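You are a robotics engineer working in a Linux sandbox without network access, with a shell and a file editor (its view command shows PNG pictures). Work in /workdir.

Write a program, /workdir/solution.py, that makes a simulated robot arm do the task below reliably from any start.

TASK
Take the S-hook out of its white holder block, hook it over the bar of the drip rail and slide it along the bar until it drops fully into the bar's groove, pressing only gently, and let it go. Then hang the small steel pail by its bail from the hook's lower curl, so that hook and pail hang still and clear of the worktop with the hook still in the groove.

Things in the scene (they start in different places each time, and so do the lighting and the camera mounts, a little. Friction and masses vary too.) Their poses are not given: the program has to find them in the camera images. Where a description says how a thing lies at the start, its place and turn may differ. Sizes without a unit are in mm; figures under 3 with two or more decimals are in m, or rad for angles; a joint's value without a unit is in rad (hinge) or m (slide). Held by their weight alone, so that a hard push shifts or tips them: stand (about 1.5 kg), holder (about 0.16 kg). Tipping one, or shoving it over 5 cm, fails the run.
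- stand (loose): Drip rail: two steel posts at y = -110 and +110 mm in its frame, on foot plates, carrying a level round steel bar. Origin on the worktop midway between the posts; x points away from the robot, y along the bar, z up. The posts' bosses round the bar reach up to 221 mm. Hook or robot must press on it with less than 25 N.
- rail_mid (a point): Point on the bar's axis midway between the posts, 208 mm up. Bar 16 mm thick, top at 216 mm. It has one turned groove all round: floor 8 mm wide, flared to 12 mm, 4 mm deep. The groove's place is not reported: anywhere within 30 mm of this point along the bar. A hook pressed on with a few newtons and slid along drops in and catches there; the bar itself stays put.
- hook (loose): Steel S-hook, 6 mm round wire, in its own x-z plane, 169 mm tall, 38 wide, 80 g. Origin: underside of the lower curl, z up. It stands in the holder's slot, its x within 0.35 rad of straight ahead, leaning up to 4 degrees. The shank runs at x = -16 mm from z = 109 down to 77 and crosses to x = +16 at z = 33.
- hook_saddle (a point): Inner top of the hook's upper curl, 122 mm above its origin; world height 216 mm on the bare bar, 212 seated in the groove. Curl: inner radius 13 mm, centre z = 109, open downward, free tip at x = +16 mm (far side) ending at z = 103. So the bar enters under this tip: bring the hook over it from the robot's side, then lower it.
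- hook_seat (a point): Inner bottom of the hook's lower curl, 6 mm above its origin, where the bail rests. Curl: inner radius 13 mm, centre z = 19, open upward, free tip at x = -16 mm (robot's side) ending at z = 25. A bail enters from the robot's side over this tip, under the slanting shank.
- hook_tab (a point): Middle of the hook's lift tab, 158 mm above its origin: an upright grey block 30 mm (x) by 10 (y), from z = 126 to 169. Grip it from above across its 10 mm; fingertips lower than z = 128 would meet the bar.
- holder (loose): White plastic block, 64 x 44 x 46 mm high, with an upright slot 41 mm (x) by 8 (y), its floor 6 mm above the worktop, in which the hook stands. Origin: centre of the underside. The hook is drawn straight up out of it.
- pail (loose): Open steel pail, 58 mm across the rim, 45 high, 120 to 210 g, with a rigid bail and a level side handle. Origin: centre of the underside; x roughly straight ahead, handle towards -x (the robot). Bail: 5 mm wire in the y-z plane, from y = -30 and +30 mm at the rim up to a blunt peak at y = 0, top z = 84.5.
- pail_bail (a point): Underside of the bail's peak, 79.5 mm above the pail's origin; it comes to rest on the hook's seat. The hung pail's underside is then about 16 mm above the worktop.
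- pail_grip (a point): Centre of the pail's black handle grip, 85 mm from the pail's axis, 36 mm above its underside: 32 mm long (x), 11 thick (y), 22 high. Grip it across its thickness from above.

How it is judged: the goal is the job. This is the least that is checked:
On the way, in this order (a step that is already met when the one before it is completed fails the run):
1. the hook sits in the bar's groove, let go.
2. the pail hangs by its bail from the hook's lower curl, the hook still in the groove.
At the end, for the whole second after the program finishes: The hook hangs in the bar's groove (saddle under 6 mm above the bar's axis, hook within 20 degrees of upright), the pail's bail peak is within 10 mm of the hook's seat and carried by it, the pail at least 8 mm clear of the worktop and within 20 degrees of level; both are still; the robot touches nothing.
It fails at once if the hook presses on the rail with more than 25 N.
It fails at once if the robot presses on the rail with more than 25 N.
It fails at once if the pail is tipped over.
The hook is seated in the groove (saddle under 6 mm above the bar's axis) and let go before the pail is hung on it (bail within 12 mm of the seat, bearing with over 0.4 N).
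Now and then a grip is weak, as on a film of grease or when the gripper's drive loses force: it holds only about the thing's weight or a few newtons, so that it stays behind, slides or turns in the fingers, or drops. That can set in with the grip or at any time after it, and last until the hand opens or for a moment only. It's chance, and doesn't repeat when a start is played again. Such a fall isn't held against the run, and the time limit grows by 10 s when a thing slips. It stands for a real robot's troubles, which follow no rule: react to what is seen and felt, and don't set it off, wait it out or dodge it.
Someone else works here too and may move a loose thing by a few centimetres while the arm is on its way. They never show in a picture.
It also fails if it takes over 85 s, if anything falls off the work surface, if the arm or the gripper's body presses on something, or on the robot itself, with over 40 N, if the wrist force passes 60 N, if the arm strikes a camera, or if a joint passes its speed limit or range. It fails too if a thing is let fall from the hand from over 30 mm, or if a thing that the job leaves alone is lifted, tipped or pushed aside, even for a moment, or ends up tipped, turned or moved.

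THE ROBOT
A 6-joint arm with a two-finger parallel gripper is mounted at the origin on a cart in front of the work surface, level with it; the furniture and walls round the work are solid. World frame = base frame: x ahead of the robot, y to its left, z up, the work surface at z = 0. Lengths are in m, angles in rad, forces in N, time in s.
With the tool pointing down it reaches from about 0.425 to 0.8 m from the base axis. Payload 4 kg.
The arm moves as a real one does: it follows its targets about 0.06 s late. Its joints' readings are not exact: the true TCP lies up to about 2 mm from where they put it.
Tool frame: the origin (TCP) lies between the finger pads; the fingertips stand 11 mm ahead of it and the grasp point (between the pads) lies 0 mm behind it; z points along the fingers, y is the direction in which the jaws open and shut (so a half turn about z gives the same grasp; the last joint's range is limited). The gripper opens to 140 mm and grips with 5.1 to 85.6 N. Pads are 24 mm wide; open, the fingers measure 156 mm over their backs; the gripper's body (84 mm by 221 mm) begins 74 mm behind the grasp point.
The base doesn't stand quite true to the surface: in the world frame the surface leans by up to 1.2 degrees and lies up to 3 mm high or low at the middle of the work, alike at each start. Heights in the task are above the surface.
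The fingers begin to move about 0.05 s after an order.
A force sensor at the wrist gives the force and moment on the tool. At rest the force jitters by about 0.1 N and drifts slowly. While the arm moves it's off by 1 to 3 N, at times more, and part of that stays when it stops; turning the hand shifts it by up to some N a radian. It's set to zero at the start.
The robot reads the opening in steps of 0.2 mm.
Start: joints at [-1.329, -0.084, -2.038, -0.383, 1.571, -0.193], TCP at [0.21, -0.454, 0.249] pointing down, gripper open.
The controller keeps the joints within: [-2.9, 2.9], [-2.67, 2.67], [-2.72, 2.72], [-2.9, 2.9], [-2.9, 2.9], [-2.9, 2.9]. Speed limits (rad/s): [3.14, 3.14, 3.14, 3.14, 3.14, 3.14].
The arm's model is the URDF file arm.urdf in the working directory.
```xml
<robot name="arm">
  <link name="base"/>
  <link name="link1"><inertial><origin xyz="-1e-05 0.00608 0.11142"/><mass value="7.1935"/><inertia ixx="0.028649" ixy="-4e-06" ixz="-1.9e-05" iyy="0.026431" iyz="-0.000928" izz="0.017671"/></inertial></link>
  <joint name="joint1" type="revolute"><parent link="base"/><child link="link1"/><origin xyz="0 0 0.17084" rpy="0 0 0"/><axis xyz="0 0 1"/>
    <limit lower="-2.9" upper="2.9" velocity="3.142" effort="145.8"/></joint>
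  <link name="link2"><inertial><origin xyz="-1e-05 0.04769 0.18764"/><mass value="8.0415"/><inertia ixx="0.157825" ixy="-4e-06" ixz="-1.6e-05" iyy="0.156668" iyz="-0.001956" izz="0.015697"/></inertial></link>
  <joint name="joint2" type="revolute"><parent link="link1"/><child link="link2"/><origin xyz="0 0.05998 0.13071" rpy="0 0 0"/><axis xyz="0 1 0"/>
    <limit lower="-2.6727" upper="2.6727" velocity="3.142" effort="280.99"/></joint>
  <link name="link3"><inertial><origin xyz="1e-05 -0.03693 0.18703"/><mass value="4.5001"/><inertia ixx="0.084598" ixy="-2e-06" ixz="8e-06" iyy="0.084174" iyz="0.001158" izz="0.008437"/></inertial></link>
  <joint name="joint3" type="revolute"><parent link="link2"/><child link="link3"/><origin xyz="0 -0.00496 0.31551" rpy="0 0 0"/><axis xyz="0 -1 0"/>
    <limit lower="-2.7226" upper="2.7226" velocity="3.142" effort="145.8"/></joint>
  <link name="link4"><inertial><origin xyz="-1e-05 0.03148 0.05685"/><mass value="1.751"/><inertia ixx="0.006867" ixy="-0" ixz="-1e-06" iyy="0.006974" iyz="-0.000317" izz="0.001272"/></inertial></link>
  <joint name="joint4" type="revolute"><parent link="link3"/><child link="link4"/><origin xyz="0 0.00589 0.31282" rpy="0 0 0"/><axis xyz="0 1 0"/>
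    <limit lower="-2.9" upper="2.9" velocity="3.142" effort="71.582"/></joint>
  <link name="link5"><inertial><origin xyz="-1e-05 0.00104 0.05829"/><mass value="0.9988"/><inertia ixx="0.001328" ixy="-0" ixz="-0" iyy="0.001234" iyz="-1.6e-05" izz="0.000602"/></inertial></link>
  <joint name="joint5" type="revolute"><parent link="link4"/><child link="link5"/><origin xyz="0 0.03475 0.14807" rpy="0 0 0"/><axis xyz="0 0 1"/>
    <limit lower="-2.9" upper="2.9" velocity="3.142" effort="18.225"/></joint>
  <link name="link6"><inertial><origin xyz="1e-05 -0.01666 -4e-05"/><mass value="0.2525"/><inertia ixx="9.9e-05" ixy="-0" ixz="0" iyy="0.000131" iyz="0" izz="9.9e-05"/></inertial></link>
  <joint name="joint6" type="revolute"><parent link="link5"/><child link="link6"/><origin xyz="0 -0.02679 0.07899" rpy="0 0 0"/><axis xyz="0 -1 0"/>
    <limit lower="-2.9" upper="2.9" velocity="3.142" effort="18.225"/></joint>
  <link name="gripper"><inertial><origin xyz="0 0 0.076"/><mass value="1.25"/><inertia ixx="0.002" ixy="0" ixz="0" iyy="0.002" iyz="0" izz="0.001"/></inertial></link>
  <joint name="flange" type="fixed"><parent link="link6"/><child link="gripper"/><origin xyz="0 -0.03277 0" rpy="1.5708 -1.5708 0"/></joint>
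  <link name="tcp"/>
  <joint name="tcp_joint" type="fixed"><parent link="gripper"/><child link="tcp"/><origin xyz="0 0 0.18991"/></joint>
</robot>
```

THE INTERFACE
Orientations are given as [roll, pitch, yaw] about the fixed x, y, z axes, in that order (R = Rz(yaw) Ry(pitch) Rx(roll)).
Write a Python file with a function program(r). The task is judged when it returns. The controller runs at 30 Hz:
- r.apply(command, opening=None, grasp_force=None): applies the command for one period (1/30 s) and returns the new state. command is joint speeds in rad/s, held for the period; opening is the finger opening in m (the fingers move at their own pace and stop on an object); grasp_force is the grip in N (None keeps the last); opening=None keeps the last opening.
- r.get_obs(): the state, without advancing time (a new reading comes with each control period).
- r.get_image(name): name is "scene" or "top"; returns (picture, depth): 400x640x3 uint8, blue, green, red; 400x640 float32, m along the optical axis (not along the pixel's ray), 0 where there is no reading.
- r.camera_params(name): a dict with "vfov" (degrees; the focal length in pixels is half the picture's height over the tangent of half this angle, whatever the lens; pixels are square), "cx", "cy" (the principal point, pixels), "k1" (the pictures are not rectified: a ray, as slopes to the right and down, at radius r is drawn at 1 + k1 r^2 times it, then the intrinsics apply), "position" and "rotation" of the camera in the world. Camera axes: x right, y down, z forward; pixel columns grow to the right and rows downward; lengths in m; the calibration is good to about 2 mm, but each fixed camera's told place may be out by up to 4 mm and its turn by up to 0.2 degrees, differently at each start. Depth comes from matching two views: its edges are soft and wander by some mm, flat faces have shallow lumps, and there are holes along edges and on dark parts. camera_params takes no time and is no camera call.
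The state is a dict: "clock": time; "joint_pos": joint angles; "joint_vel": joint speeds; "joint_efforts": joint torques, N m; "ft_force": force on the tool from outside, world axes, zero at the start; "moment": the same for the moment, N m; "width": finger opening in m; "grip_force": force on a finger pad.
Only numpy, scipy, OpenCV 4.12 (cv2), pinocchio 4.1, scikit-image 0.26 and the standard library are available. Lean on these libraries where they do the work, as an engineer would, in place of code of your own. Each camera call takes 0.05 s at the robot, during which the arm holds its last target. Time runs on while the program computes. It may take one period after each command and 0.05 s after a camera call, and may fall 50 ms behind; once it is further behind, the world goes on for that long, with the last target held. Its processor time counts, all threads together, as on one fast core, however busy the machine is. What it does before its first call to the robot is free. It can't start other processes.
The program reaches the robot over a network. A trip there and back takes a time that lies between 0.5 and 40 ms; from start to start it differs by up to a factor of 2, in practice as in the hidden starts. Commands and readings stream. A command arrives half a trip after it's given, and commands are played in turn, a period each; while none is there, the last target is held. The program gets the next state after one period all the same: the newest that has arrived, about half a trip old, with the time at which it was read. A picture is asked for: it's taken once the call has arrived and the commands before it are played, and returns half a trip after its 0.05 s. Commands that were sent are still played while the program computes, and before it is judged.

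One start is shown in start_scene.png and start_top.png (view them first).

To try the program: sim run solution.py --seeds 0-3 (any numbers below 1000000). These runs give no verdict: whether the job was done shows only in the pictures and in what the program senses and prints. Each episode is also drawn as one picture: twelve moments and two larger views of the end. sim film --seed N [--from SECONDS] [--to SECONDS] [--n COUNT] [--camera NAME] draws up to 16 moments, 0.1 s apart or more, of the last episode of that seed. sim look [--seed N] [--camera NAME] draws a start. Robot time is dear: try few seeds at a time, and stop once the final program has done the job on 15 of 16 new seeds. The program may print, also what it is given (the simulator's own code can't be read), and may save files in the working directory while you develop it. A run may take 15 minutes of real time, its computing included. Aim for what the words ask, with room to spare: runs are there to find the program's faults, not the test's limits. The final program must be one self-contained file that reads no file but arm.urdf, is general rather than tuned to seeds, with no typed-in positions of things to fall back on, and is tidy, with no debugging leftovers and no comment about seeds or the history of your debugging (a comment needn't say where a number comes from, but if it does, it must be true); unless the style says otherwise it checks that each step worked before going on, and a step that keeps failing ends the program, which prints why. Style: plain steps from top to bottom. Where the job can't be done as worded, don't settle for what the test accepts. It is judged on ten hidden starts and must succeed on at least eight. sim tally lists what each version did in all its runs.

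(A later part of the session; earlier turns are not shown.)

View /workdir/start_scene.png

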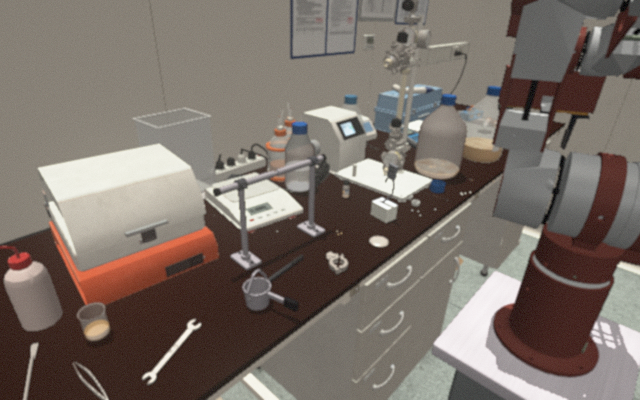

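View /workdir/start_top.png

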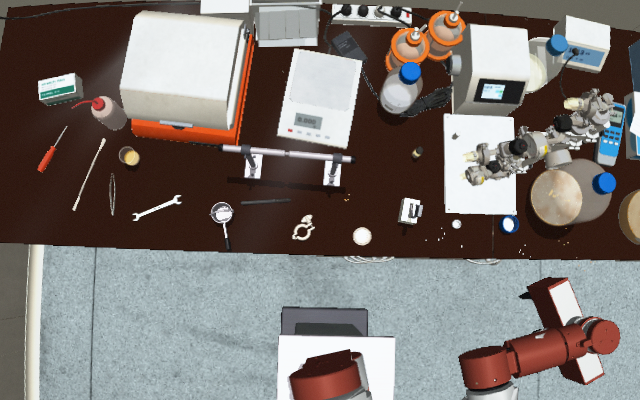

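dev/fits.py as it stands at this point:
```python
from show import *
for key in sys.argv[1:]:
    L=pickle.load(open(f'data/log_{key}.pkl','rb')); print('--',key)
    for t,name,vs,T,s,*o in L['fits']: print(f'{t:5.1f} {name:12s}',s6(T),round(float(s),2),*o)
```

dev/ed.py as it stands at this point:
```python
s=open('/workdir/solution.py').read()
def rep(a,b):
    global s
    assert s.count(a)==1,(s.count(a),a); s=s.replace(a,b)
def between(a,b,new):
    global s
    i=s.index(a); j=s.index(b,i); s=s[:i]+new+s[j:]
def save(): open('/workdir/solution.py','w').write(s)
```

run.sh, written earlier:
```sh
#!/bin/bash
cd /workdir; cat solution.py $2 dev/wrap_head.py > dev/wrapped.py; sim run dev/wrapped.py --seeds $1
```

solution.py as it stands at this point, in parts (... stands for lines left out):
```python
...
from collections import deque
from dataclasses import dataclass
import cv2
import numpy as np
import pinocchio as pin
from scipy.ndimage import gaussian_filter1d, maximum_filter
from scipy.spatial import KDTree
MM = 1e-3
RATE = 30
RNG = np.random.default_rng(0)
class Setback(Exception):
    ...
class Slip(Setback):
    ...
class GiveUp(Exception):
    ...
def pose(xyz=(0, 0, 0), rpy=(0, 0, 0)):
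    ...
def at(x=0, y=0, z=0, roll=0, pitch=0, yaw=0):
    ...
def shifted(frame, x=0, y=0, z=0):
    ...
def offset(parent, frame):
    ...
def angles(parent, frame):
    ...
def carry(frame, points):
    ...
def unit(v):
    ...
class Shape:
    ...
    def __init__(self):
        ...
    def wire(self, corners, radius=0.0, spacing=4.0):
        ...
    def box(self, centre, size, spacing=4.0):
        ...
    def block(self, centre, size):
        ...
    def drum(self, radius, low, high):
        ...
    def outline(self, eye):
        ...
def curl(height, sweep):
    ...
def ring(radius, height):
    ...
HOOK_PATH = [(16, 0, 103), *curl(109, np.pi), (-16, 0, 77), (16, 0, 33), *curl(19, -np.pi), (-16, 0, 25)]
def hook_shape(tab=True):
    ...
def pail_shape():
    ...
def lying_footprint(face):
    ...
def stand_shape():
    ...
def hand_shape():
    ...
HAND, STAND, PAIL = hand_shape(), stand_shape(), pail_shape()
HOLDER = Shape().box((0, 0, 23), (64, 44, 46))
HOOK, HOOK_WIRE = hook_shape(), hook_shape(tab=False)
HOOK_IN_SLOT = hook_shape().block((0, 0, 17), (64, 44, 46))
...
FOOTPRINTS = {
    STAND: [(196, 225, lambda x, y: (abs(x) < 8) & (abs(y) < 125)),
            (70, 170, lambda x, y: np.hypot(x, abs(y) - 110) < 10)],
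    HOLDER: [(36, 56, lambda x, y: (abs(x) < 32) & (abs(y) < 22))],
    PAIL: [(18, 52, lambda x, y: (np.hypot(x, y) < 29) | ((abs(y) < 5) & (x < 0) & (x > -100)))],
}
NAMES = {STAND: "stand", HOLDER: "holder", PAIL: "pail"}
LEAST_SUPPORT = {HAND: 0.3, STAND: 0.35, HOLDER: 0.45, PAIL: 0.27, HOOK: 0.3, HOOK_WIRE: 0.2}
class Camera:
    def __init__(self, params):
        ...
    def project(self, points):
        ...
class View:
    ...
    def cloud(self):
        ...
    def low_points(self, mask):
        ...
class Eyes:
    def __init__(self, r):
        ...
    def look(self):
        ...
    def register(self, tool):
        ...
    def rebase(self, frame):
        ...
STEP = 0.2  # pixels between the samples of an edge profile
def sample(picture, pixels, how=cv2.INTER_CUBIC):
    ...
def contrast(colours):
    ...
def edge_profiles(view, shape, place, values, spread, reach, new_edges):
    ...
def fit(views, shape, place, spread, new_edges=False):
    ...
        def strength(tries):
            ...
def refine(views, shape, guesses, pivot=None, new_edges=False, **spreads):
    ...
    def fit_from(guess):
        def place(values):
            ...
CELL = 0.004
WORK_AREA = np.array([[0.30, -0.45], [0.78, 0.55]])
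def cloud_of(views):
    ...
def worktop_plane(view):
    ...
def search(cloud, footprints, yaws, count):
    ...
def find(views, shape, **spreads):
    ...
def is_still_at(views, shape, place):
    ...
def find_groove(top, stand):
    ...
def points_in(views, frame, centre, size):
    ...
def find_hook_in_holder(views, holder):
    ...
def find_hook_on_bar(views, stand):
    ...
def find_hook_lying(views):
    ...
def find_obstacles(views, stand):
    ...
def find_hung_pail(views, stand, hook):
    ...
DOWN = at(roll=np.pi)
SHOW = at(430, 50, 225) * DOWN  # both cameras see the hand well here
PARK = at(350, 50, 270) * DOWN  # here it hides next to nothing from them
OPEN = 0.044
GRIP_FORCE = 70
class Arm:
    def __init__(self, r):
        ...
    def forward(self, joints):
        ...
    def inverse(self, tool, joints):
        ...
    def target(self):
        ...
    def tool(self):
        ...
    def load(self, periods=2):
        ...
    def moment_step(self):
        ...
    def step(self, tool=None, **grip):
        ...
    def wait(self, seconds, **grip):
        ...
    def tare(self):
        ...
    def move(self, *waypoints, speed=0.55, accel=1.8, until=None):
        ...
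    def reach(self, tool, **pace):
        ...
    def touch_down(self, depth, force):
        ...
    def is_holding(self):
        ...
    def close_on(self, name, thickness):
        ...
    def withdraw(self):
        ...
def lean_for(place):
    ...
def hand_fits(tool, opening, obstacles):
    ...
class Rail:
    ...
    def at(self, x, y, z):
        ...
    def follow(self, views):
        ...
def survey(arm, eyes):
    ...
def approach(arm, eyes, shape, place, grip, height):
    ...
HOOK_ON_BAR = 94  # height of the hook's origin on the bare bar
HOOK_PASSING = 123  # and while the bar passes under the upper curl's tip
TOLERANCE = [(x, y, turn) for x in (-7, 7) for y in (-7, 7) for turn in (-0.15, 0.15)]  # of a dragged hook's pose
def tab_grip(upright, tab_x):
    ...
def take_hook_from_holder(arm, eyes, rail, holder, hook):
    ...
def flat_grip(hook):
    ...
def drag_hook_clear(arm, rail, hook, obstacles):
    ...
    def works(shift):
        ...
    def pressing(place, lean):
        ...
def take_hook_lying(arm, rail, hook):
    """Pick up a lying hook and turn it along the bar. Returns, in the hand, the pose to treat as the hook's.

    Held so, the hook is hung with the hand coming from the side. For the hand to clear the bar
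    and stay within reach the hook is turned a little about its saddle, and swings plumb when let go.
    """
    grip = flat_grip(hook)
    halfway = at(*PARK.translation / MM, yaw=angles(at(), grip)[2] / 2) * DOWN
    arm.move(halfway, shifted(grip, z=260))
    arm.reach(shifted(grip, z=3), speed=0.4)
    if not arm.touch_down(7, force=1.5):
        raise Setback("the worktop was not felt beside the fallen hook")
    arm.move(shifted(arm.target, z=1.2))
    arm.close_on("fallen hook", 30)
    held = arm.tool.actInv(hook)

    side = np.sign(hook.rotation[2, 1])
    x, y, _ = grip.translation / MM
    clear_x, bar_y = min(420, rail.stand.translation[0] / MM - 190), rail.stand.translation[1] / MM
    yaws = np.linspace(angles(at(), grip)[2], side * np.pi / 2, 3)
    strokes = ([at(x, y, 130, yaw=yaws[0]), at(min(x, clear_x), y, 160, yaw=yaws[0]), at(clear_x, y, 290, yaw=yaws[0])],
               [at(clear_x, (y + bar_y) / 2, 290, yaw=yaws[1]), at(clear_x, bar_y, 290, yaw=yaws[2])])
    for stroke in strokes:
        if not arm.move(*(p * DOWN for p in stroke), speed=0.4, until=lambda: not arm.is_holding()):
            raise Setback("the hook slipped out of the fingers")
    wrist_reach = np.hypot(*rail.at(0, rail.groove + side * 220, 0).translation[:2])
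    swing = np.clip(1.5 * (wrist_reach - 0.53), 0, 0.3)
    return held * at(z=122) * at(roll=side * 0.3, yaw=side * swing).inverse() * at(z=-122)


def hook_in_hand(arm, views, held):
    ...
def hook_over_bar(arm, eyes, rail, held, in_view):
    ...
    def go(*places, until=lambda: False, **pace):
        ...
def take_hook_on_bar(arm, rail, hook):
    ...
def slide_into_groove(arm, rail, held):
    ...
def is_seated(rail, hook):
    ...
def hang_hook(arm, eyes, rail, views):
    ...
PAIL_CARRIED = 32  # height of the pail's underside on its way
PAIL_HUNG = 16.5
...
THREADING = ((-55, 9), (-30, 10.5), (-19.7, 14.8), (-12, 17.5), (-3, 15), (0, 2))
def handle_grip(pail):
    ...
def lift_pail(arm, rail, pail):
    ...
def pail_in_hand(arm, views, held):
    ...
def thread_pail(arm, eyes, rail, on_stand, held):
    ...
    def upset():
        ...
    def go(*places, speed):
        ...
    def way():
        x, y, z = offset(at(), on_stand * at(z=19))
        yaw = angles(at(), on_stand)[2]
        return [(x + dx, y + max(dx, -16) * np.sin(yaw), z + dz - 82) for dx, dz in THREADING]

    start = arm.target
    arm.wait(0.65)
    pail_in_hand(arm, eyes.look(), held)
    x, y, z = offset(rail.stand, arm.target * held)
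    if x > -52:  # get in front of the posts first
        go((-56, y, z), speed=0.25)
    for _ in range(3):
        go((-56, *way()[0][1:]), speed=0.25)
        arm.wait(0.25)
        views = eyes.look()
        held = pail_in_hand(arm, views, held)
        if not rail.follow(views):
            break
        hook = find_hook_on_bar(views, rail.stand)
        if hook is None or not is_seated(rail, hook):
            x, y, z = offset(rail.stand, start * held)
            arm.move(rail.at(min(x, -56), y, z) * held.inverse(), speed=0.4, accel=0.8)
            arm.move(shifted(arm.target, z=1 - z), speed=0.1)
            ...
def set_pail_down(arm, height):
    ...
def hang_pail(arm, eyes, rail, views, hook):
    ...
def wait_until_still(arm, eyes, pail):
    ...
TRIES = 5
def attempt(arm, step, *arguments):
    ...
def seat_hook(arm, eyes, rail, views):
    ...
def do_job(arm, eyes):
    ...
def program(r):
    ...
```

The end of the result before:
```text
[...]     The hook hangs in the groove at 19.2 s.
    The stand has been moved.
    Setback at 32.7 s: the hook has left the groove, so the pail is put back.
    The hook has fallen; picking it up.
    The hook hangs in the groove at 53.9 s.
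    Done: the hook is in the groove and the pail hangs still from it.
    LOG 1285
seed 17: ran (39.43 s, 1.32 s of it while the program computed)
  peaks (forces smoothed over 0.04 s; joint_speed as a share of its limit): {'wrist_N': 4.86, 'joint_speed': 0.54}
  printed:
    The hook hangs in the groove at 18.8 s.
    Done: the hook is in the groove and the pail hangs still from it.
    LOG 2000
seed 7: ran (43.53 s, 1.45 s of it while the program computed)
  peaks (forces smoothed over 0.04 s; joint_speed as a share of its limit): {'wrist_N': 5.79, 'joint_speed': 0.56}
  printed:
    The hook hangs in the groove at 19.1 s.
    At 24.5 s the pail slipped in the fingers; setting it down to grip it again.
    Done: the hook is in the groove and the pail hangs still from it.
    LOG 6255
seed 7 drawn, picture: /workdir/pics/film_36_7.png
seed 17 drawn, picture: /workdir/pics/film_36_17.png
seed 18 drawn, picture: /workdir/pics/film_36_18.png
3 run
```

```bash
cd /workdir/dev; python3 show.py 1285 30 56 HOOK; cp ../pics/a.png ../pics/b.png; cp ../pics/p.png ../pics/p2.png; python3 show.py 6255 21 32 PAIL; python3 fits.py 6255 | tail -22
```

View /workdir/pics/p.png

View /workdir/pics/p2.png

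View /workdir/pics/a.png

```text
  2.7 HOOK_IN_SLOT [524.  277.2   6.   -0.2  -5.9  -0.7] 0.43 [0.16]
  4.5 HOLDER       [522.5 277.4   0.    0.    0.   -0.6] 0.93 []
  5.8 HOLDER       [522.5 277.4   0.    0.    0.   -0.4] 0.93 []
  8.9 HOOK_WIRE    [566.4 116.1 122.2  -0.    0.4  -3.7] 0.59 [0.59]
  8.9 STAND        [621.3 110.    0.    0.    0.   -3.8] 0.61 []
 11.0 STAND        [621.9 109.9   0.    0.    0.   -3.7] 0.72 []
 19.1 STAND        [621.4 110.3   0.    0.    0.   -3.7] 0.86 []
 19.1 HOOK         [621.7 100.   89.1  -0.2  -0.8  -4.7] 0.65 [0.65, 0.65]
 19.1 PAIL         [ 537.9 -180.4    0.     0.     0.    -7.1] 0.55 [0.24, 0.17, 0.14]
 21.3 PAIL         [ 537.5 -180.7    0.     0.     0.    -6.1] 0.39 []
 22.4 PAIL         [ 538.3 -180.2    0.     0.     0.    -7.3] 0.42 []
 24.5 PAIL         [ 537.7 -176.5   31.1    0.1    0.    -7.1] 0.29 []
 24.5 PAIL         [ 530.2 -179.4   16.6    0.1   10.6   -7.1] 0.47 [0.46, 0.44]
 26.7 PAIL         [ 538.1 -178.7    0.     0.     0.    -7.1] 0.38 [0.37, 0.37]
 29.0 PAIL         [ 537.8 -177.8   31.9    0.    -0.    -7.1] 0.42 []
 29.0 PAIL         [ 536.4 -178.1   30.8    0.     1.8   -7.1] 0.4 [0.38, 0.22]
 32.1 PAIL         [564.5 104.5  34.8  -0.    0.   -3.8] 0.28 []
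 32.1 PAIL         [563.  104.1  31.2  -0.    5.3  -3.8] 0.32 [0.31, 0.13]
 32.1 STAND        [621.6 110.3   0.    0.    0.   -3.6] 0.98 []
 40.2 STAND        [621.5 110.2   0.    0.    0.   -3.6] 0.83 []
 40.2 HOOK         [622.7  99.   88.8  -0.5  -1.2  -5. ] 0.5 [0.5, 0.5]
 40.2 PAIL         [622.8  99.9  15.9   0.2  -1.4  -4.1] 0.61 []
```

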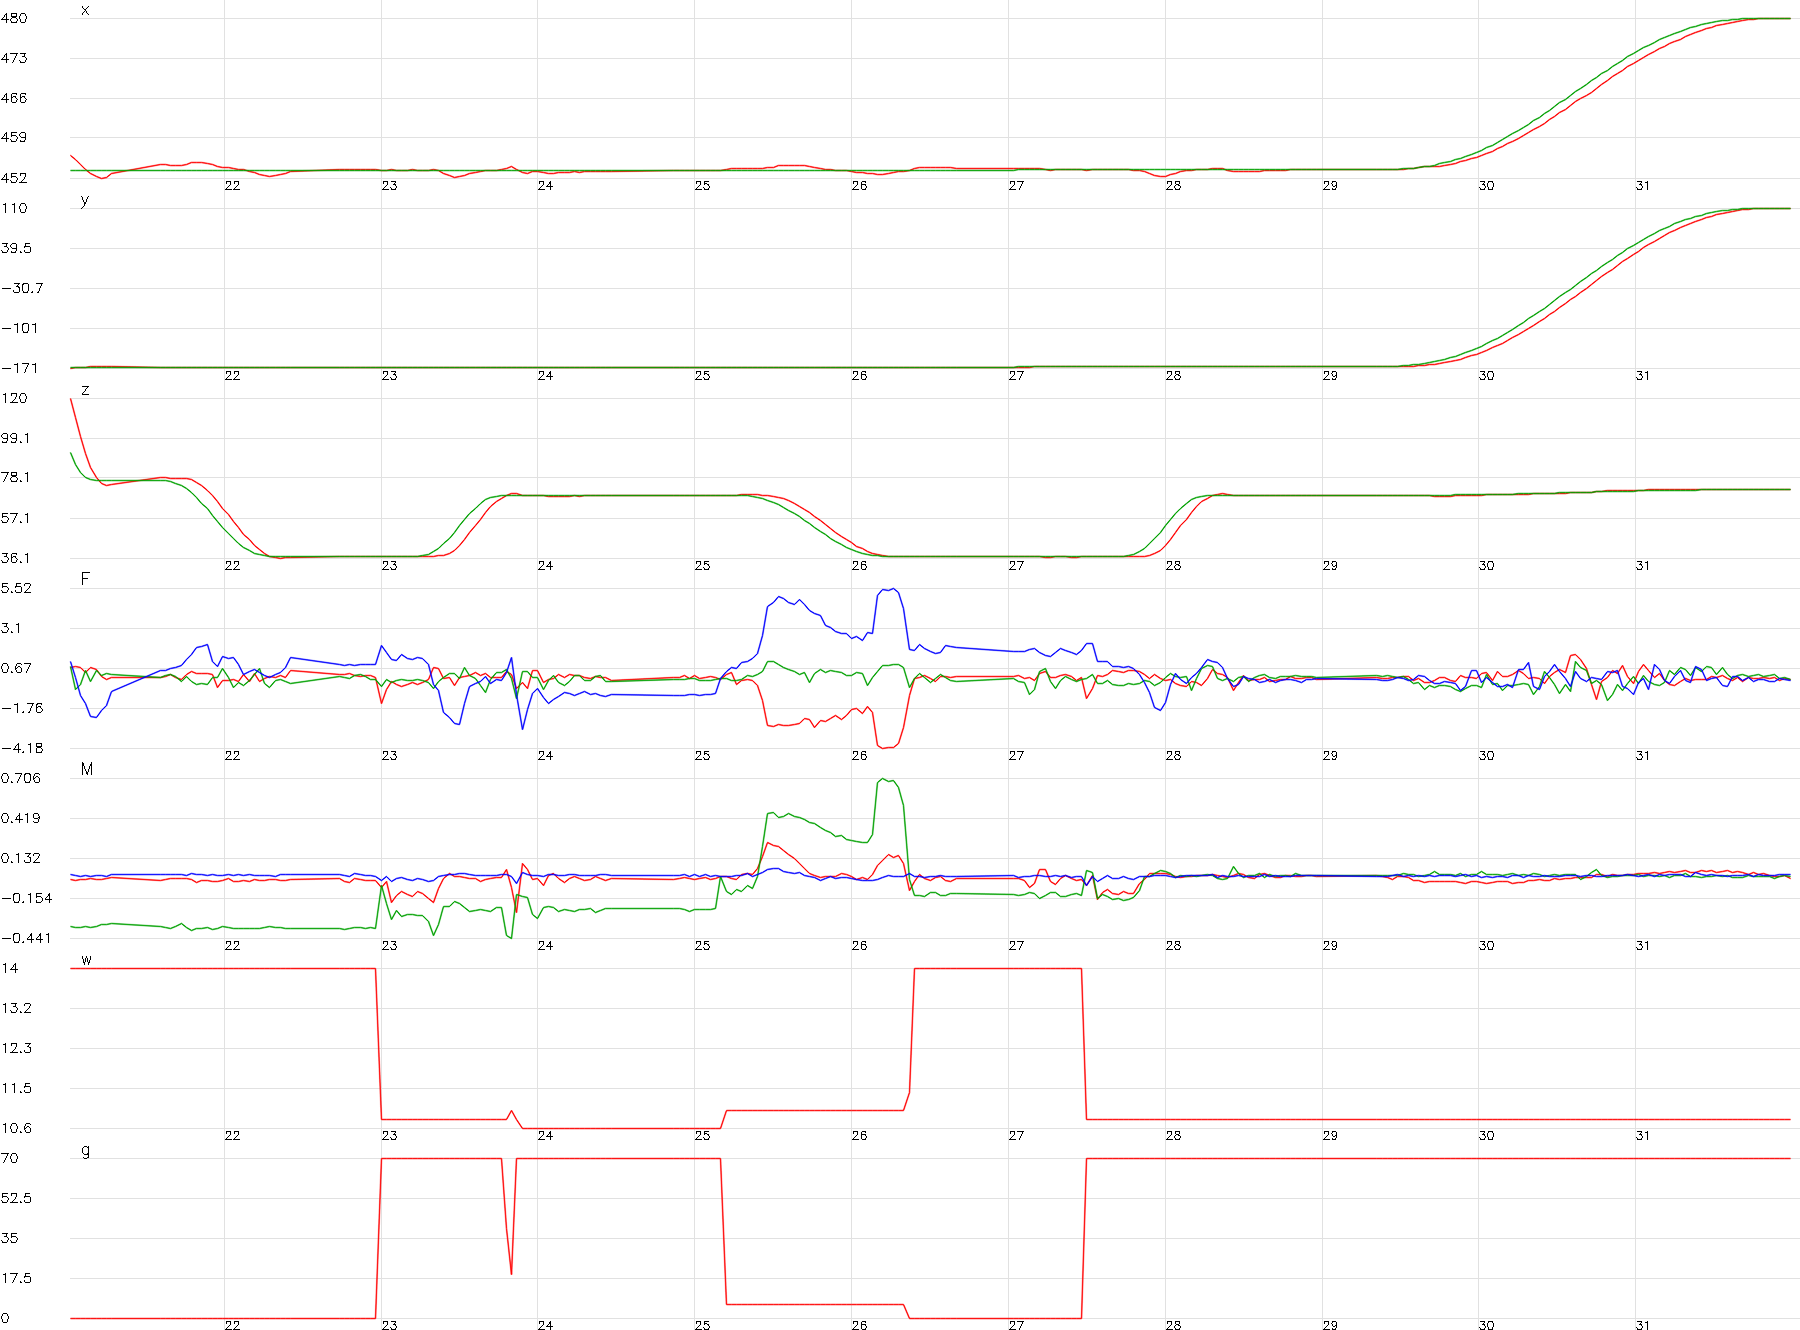

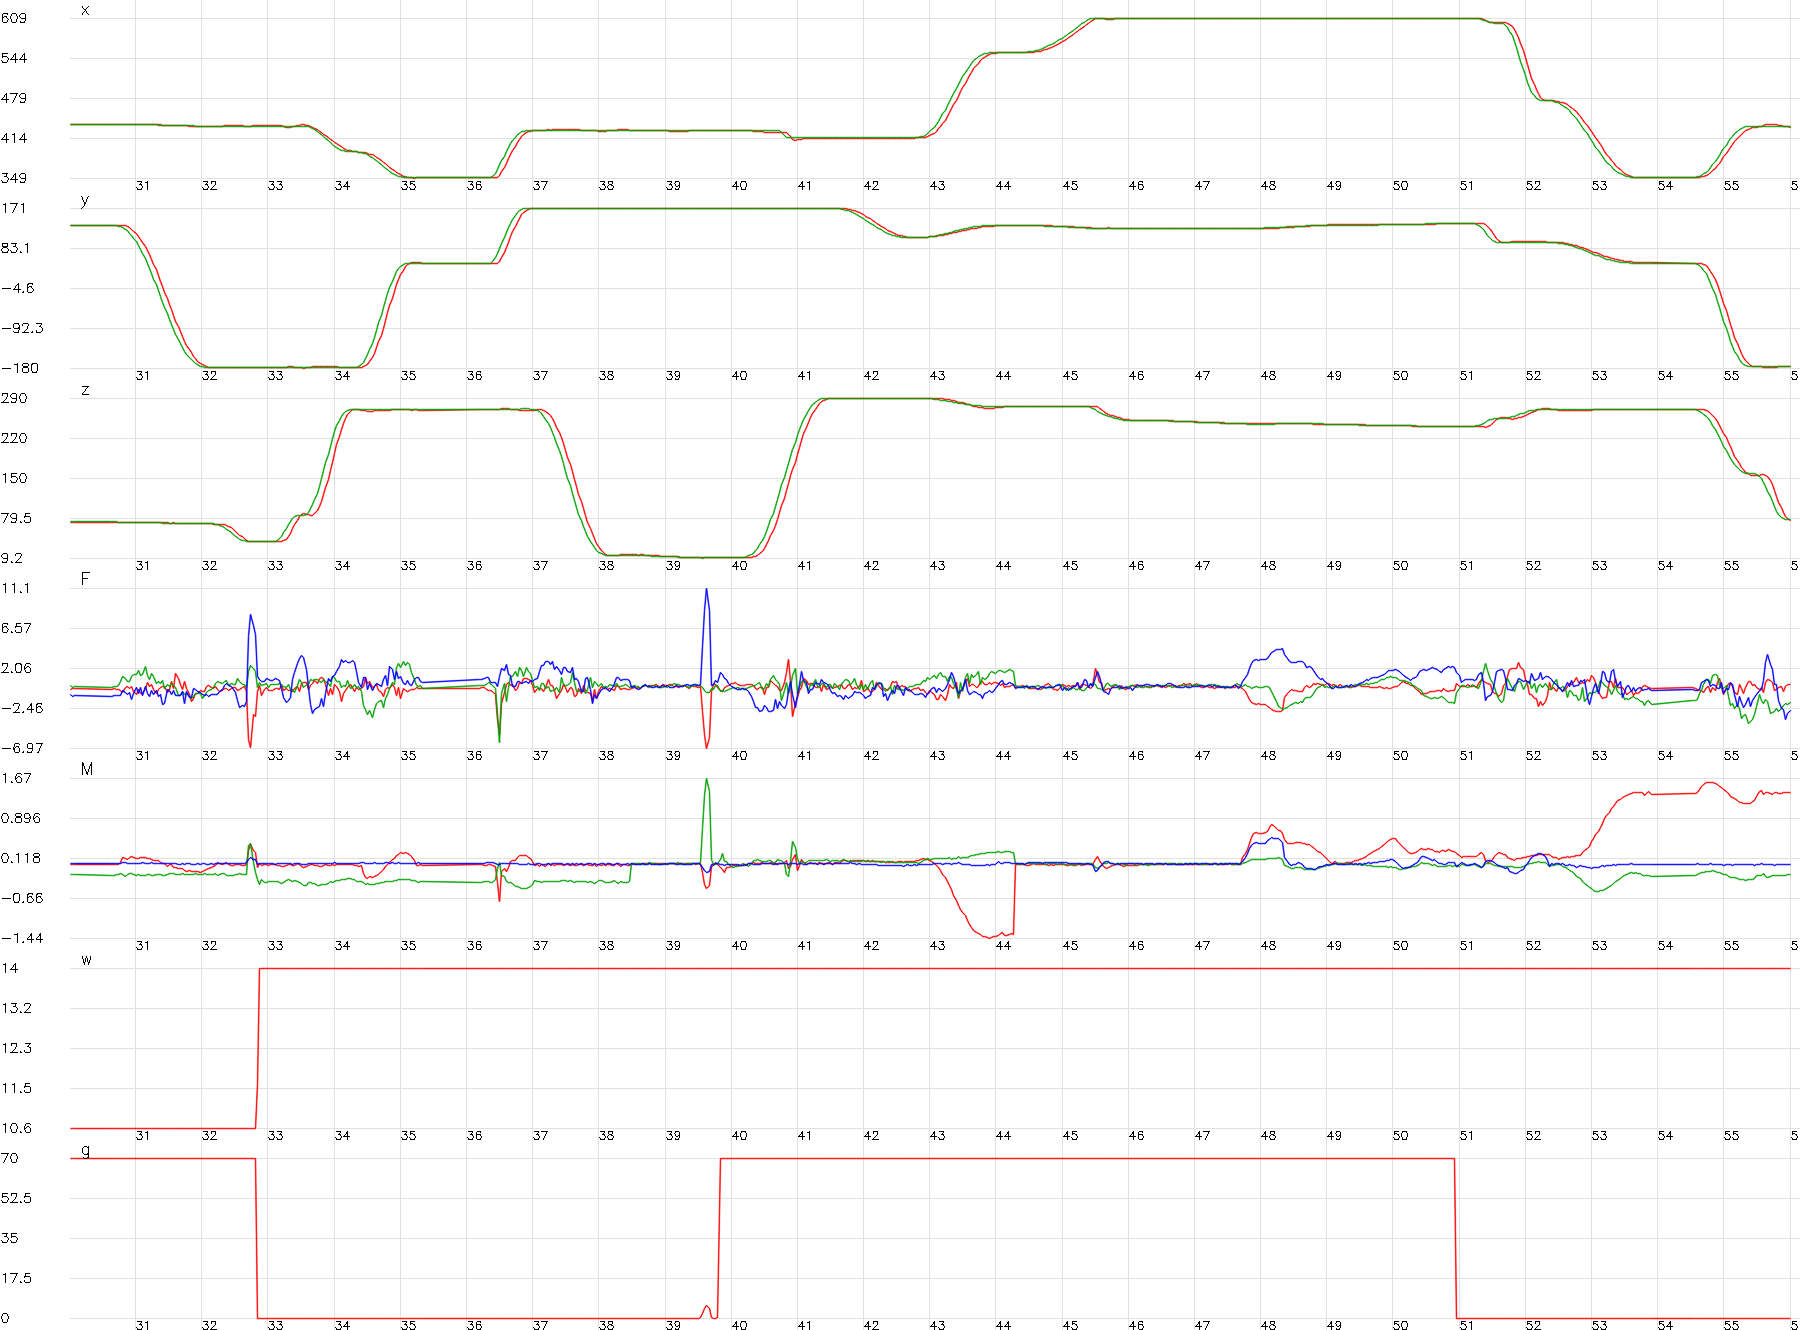

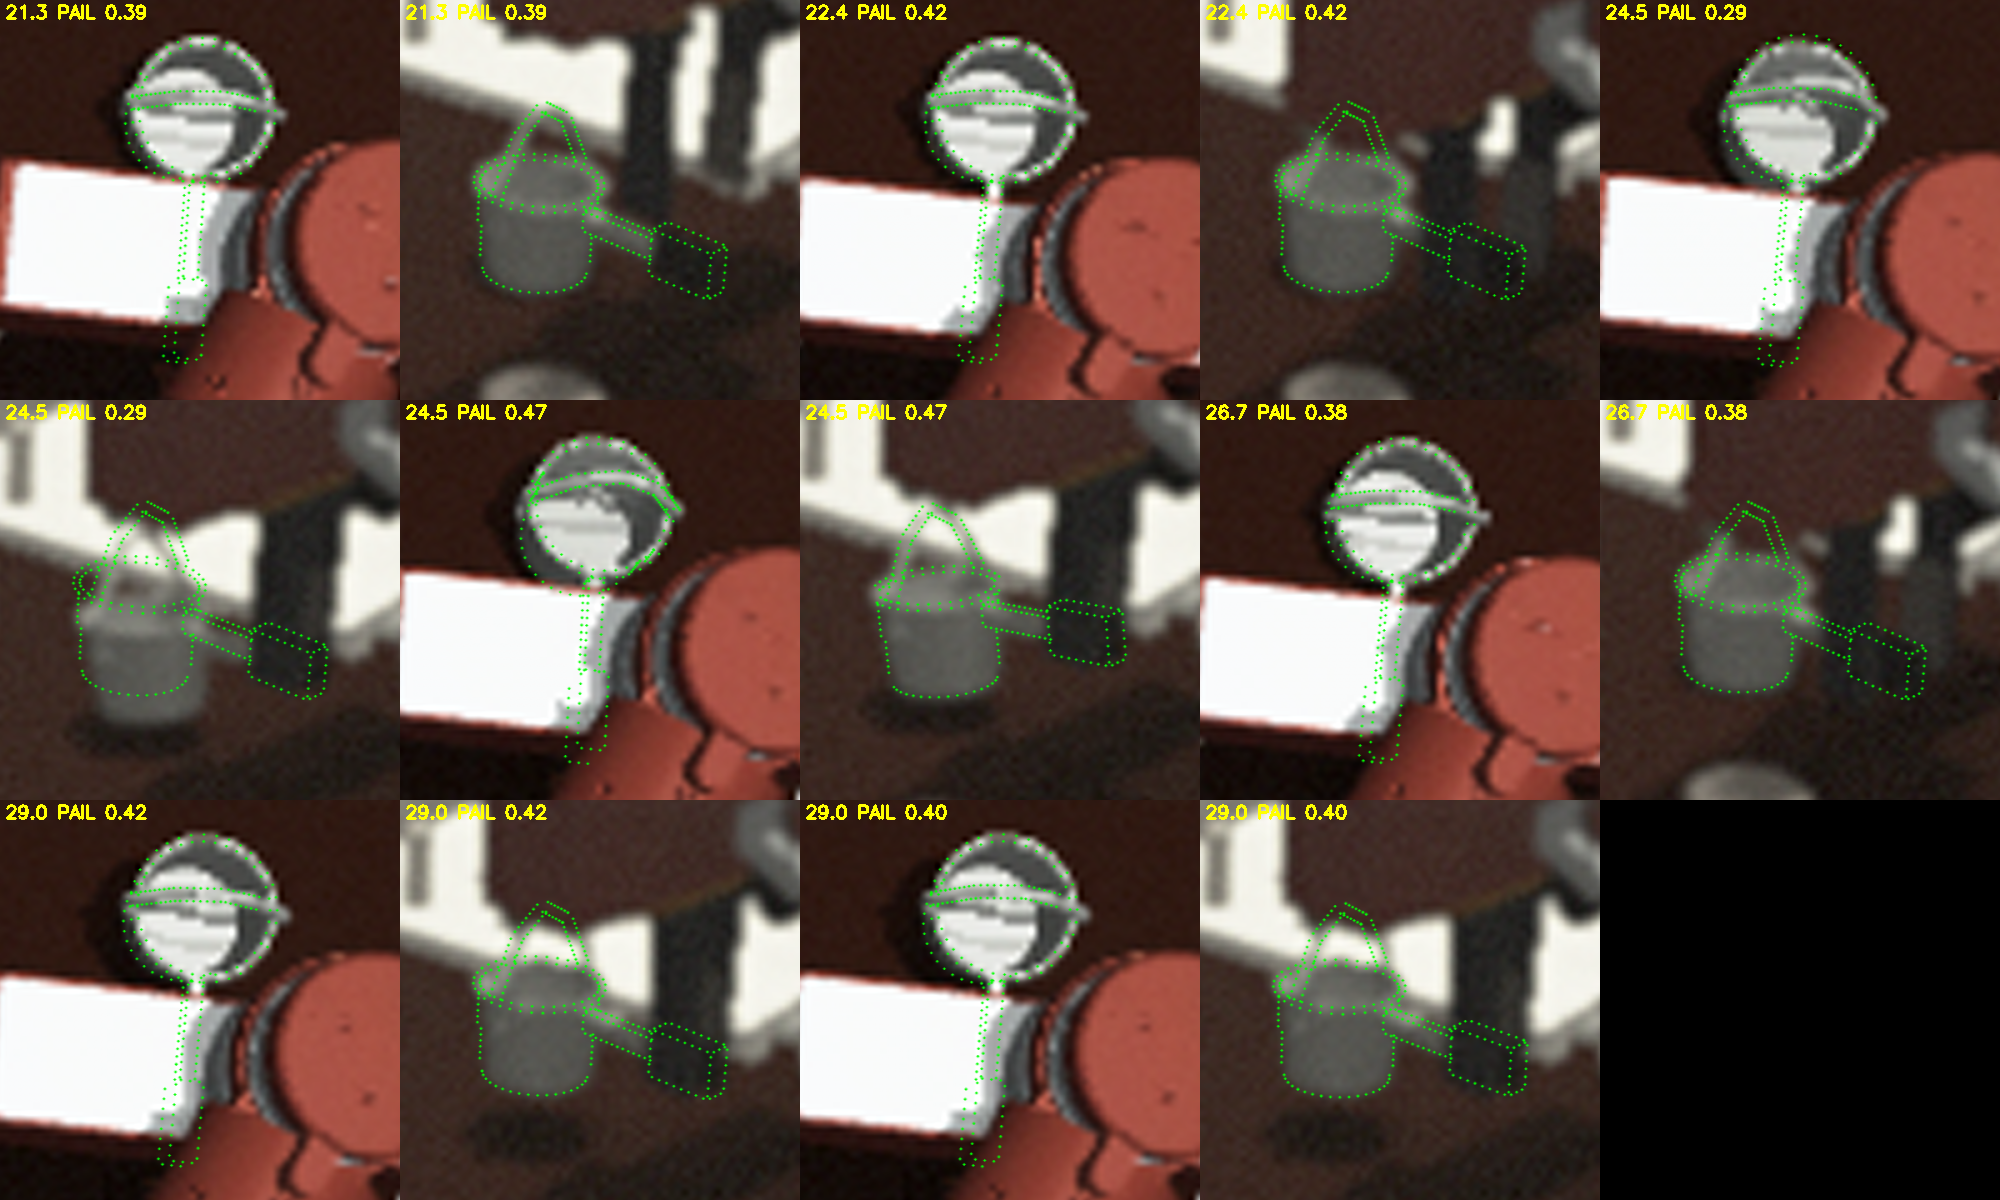

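```bash
cd /workdir/dev; python3 - <<'E'
from ed import *
rep('''    halfway = at(*PARK.translation / MM, yaw=angles(at(), grip)[2] / 2) * DOWN
    arm.move(halfway, shifted(grip, z=260))
''','''    arm.reach(shifted(grip, z=260))
''')
rep("shifted(arm.target, z=1 - z), speed=0.1)","shifted(arm.target, z=2 - z), speed=0.07)")
save()
E
cat > inject.py <<'E'

_SC={'5042':'drop_mid','7746':'drop_mid','0987':'bare_bar','1494':'weak_thread25','8167':'weak_thread8','1395':'moved','7743':'drop_pail','4074':'drop_stage','5139':'drop_lift','7877':'drop_mid','1821':'drop_stage'}
_I=dict(done=False,n=0,rail=None,sc=None,phase=None)
_sv=survey
def survey(arm,eyes):
    _I['sc']=_SC.get('%04d'%(int(abs(arm.r.camera_params('top')['position'][0])*1e7)%10000)); print('SCENARIO',_I['sc'])
    out=_sv(arm,eyes); _I['rail']=out[0]; return out
_st0=Arm.step
def _inj(self,tool=None,**grip):
    sc=_I['sc']
    if _I['rail'] and not _I['done'] and self.is_holding() and self.thickness:
        x,y,z=offset(_I['rail'].stand,self.tool); hook=self.thickness==10; g=None
        if sc=='drop_mid' and hook and z>215 and abs(y)<150: g=dict(opening=.02)
        if sc=='drop_stage' and hook and z>270 and abs(y)<50: g=dict(opening=.02)
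        if sc=='drop_lift' and hook and z>185: g=dict(opening=.02)
        if sc=='bare_bar' and hook and abs(x)<8 and abs(y)<50 and z<249: g=dict(opening=.02)
        if sc=='weak_thread25' and not hook and abs(y)<50 and x>-85-25: g=dict(grasp_force=5.1)
        if sc=='weak_thread8' and not hook and abs(y)<50 and x>-85-8: g=dict(grasp_force=5.1)
        if sc=='drop_pail' and not hook and abs(y)<120: g=dict(opening=.02)
        if g: print('INJECT',round(self.state['clock'],1)); _I['done']=True; _I['n']=10 if 'opening' in g else 0; grip=g
    elif _I['n']:
        _I['n']-=1
        if _I['n']==0 and not grip: grip=dict(opening=0.)
    _st0(self,tool,**grip)
Arm.step=_inj
_fd=find; _seen=set()
def find(views,shape,**k):
    T=_fd(views,shape,**k)
    if _I['sc']=='moved' and shape is PAIL and shape not in _seen: _seen.add(shape); return shifted(T,-15,20)
    return T
E
./run.sh 0,1,2,5,6,8,9,12,14 dev/inject.py
```

```text
seed 0: ran (58.52 s, 2.57 s of it while the program computed)
  peaks (forces smoothed over 0.04 s; joint_speed as a share of its limit): {'wrist_N': 10.67, 'joint_speed': 0.76}
  printed:
    SCENARIO drop_mid
    INJECT 8.3
    Setback at 8.5 s: the hook slipped out of the fingers.
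    The hook has fallen; drawing it clear.
    The hook has fallen; picking it up.
    The hook hangs in the groove at 38.7 s.
    Done: the hook is in the groove and the pail hangs still from it.
    LOG 5042
seed 1: ran (21.22 s, 1.65 s of it while the program computed)
  peaks (forces smoothed over 0.04 s; joint_speed as a share of its limit): {'wrist_N': 7.35, 'joint_speed': 0.61}
  printed:
    SCENARIO drop_mid
    No firm grip on the hook's tab; opening again.
    No firm grip on the hook's tab; opening again.
    Setback at 7.9 s: the fingers get no firm grip on the hook's tab.
    INJECT 16.4
    Setback at 16.5 s: the hook slipped out of the fingers.
    The hook has fallen; drawing it clear.
    Giving up: the hook has fallen where the hand cannot get at it.
    LOG 7746
seed 2: ran (41.79 s, 1.33 s of it while the program computed)
  peaks (forces smoothed over 0.04 s; joint_speed as a share of its limit): {'wrist_N': 4.54, 'joint_speed': 0.59}
  printed:
    SCENARIO bare_bar
    INJECT 13.8
    The hook hangs in the groove at 19.9 s.
    Done: the hook is in the groove and the pail hangs still from it.
    LOG 0987
seed 5: ran (53.25 s, 2.09 s of it while the program computed)
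  peaks (forces smoothed over 0.04 s; joint_speed as a share of its limit): {'wrist_N': 4.54, 'joint_speed': 0.6}
  printed:
    SCENARIO weak_thread25
    The hook hangs in the groove at 19.4 s.
    INJECT 31.3
    Setback at 33.6 s: the pail slipped in the fingers.
    Done: the hook is in the groove and the pail hangs still from it.
    LOG 1494
seed 6: ran (36.98 s, 1.37 s of it while the program computed)
  peaks (forces smoothed over 0.04 s; joint_speed as a share of its limit): {'wrist_N': 5.01, 'joint_speed': 0.58}
  printed:
    SCENARIO weak_thread8
    The hook hangs in the groove at 18.5 s.
    INJECT 28.7
    Setback at 30.9 s: the pail slipped in the fingers.
    Done: the hook is in the groove and the pail hangs still from it.
    LOG 8167
seed 8: ran (46.03 s, 1.68 s of it while the program computed)
  peaks (forces smoothed over 0.04 s; joint_speed as a share of its limit): {'wrist_N': 4.55, 'joint_speed': 0.58}
  printed:
    SCENARIO moved
    The hook hangs in the groove at 19.6 s.
    Setback at 22.0 s: the pail has been moved.
    Done: the hook is in the groove and the pail hangs still from it.
    LOG 1395
seed 9: ran (12.48 s, 1.07 s of it while the program computed)
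  peaks (forces smoothed over 0.04 s; joint_speed as a share of its limit): {'wrist_N': 4.54, 'joint_speed': 0.56}
  printed:
    SCENARIO drop_lift
    INJECT 7.5
    Setback at 7.7 s: the hook slipped out of the fingers while being lifted.
    The hook has fallen; drawing it clear.
    Giving up: the hook has fallen where the hand cannot get at it.
    LOG 5139
seed 12: ran (82.75 s, 3.14 s of it while the program computed)
  peaks (forces smoothed over 0.04 s; joint_speed as a share of its limit): {'wrist_N': 35.94, 'joint_speed': 0.75}
  printed:
    SCENARIO drop_pail
    The hook hangs in the groove at 18.8 s.
    INJECT 26.5
    At 27.4 s the pail slipped in the fingers; setting it down to grip it again.
    Setback at 29.4 s: the pail is no longer standing between the fingers.
    Setback at 35.0 s: the pail has been moved.
    No firm grip on the pail's handle; opening again.
    Setback at 54.1 s: the hook was not felt under the bail.
    Done: the hook is in the groove and the pail hangs still from it.
    LOG 7743
seed 14: ran (50.3 s, 1.84 s of it while the program computed)
  peaks (forces smoothed over 0.04 s; joint_speed as a share of its limit): {'wrist_N': 10.2, 'joint_speed': 0.76}
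  printed:
    SCENARIO drop_stage
    INJECT 9.2
    Setback at 9.3 s: the hook slipped out of the fingers.
    The hook has fallen; picking it up.
    The hook hangs in the groove at 30.2 s.
    Done: the hook is in the groove and the pail hangs still from it.
    LOG 4074
seed 0 drawn, picture: /workdir/pics/film_45_0.png
seed 1 drawn, picture: /workdir/pics/film_45_1.png
seed 2 drawn, picture: /workdir/pics/film_45_2.png
seed 5 drawn, picture: /workdir/pics/film_45_5.png
seed 6 drawn, picture: /workdir/pics/film_45_6.png
seed 8 drawn, picture: /workdir/pics/film_45_8.png
seed 9 drawn, picture: /workdir/pics/film_45_9.png
seed 12 drawn, picture: /workdir/pics/film_45_12.png
seed 14 drawn, picture: /workdir/pics/film_45_14.png
9 run
```

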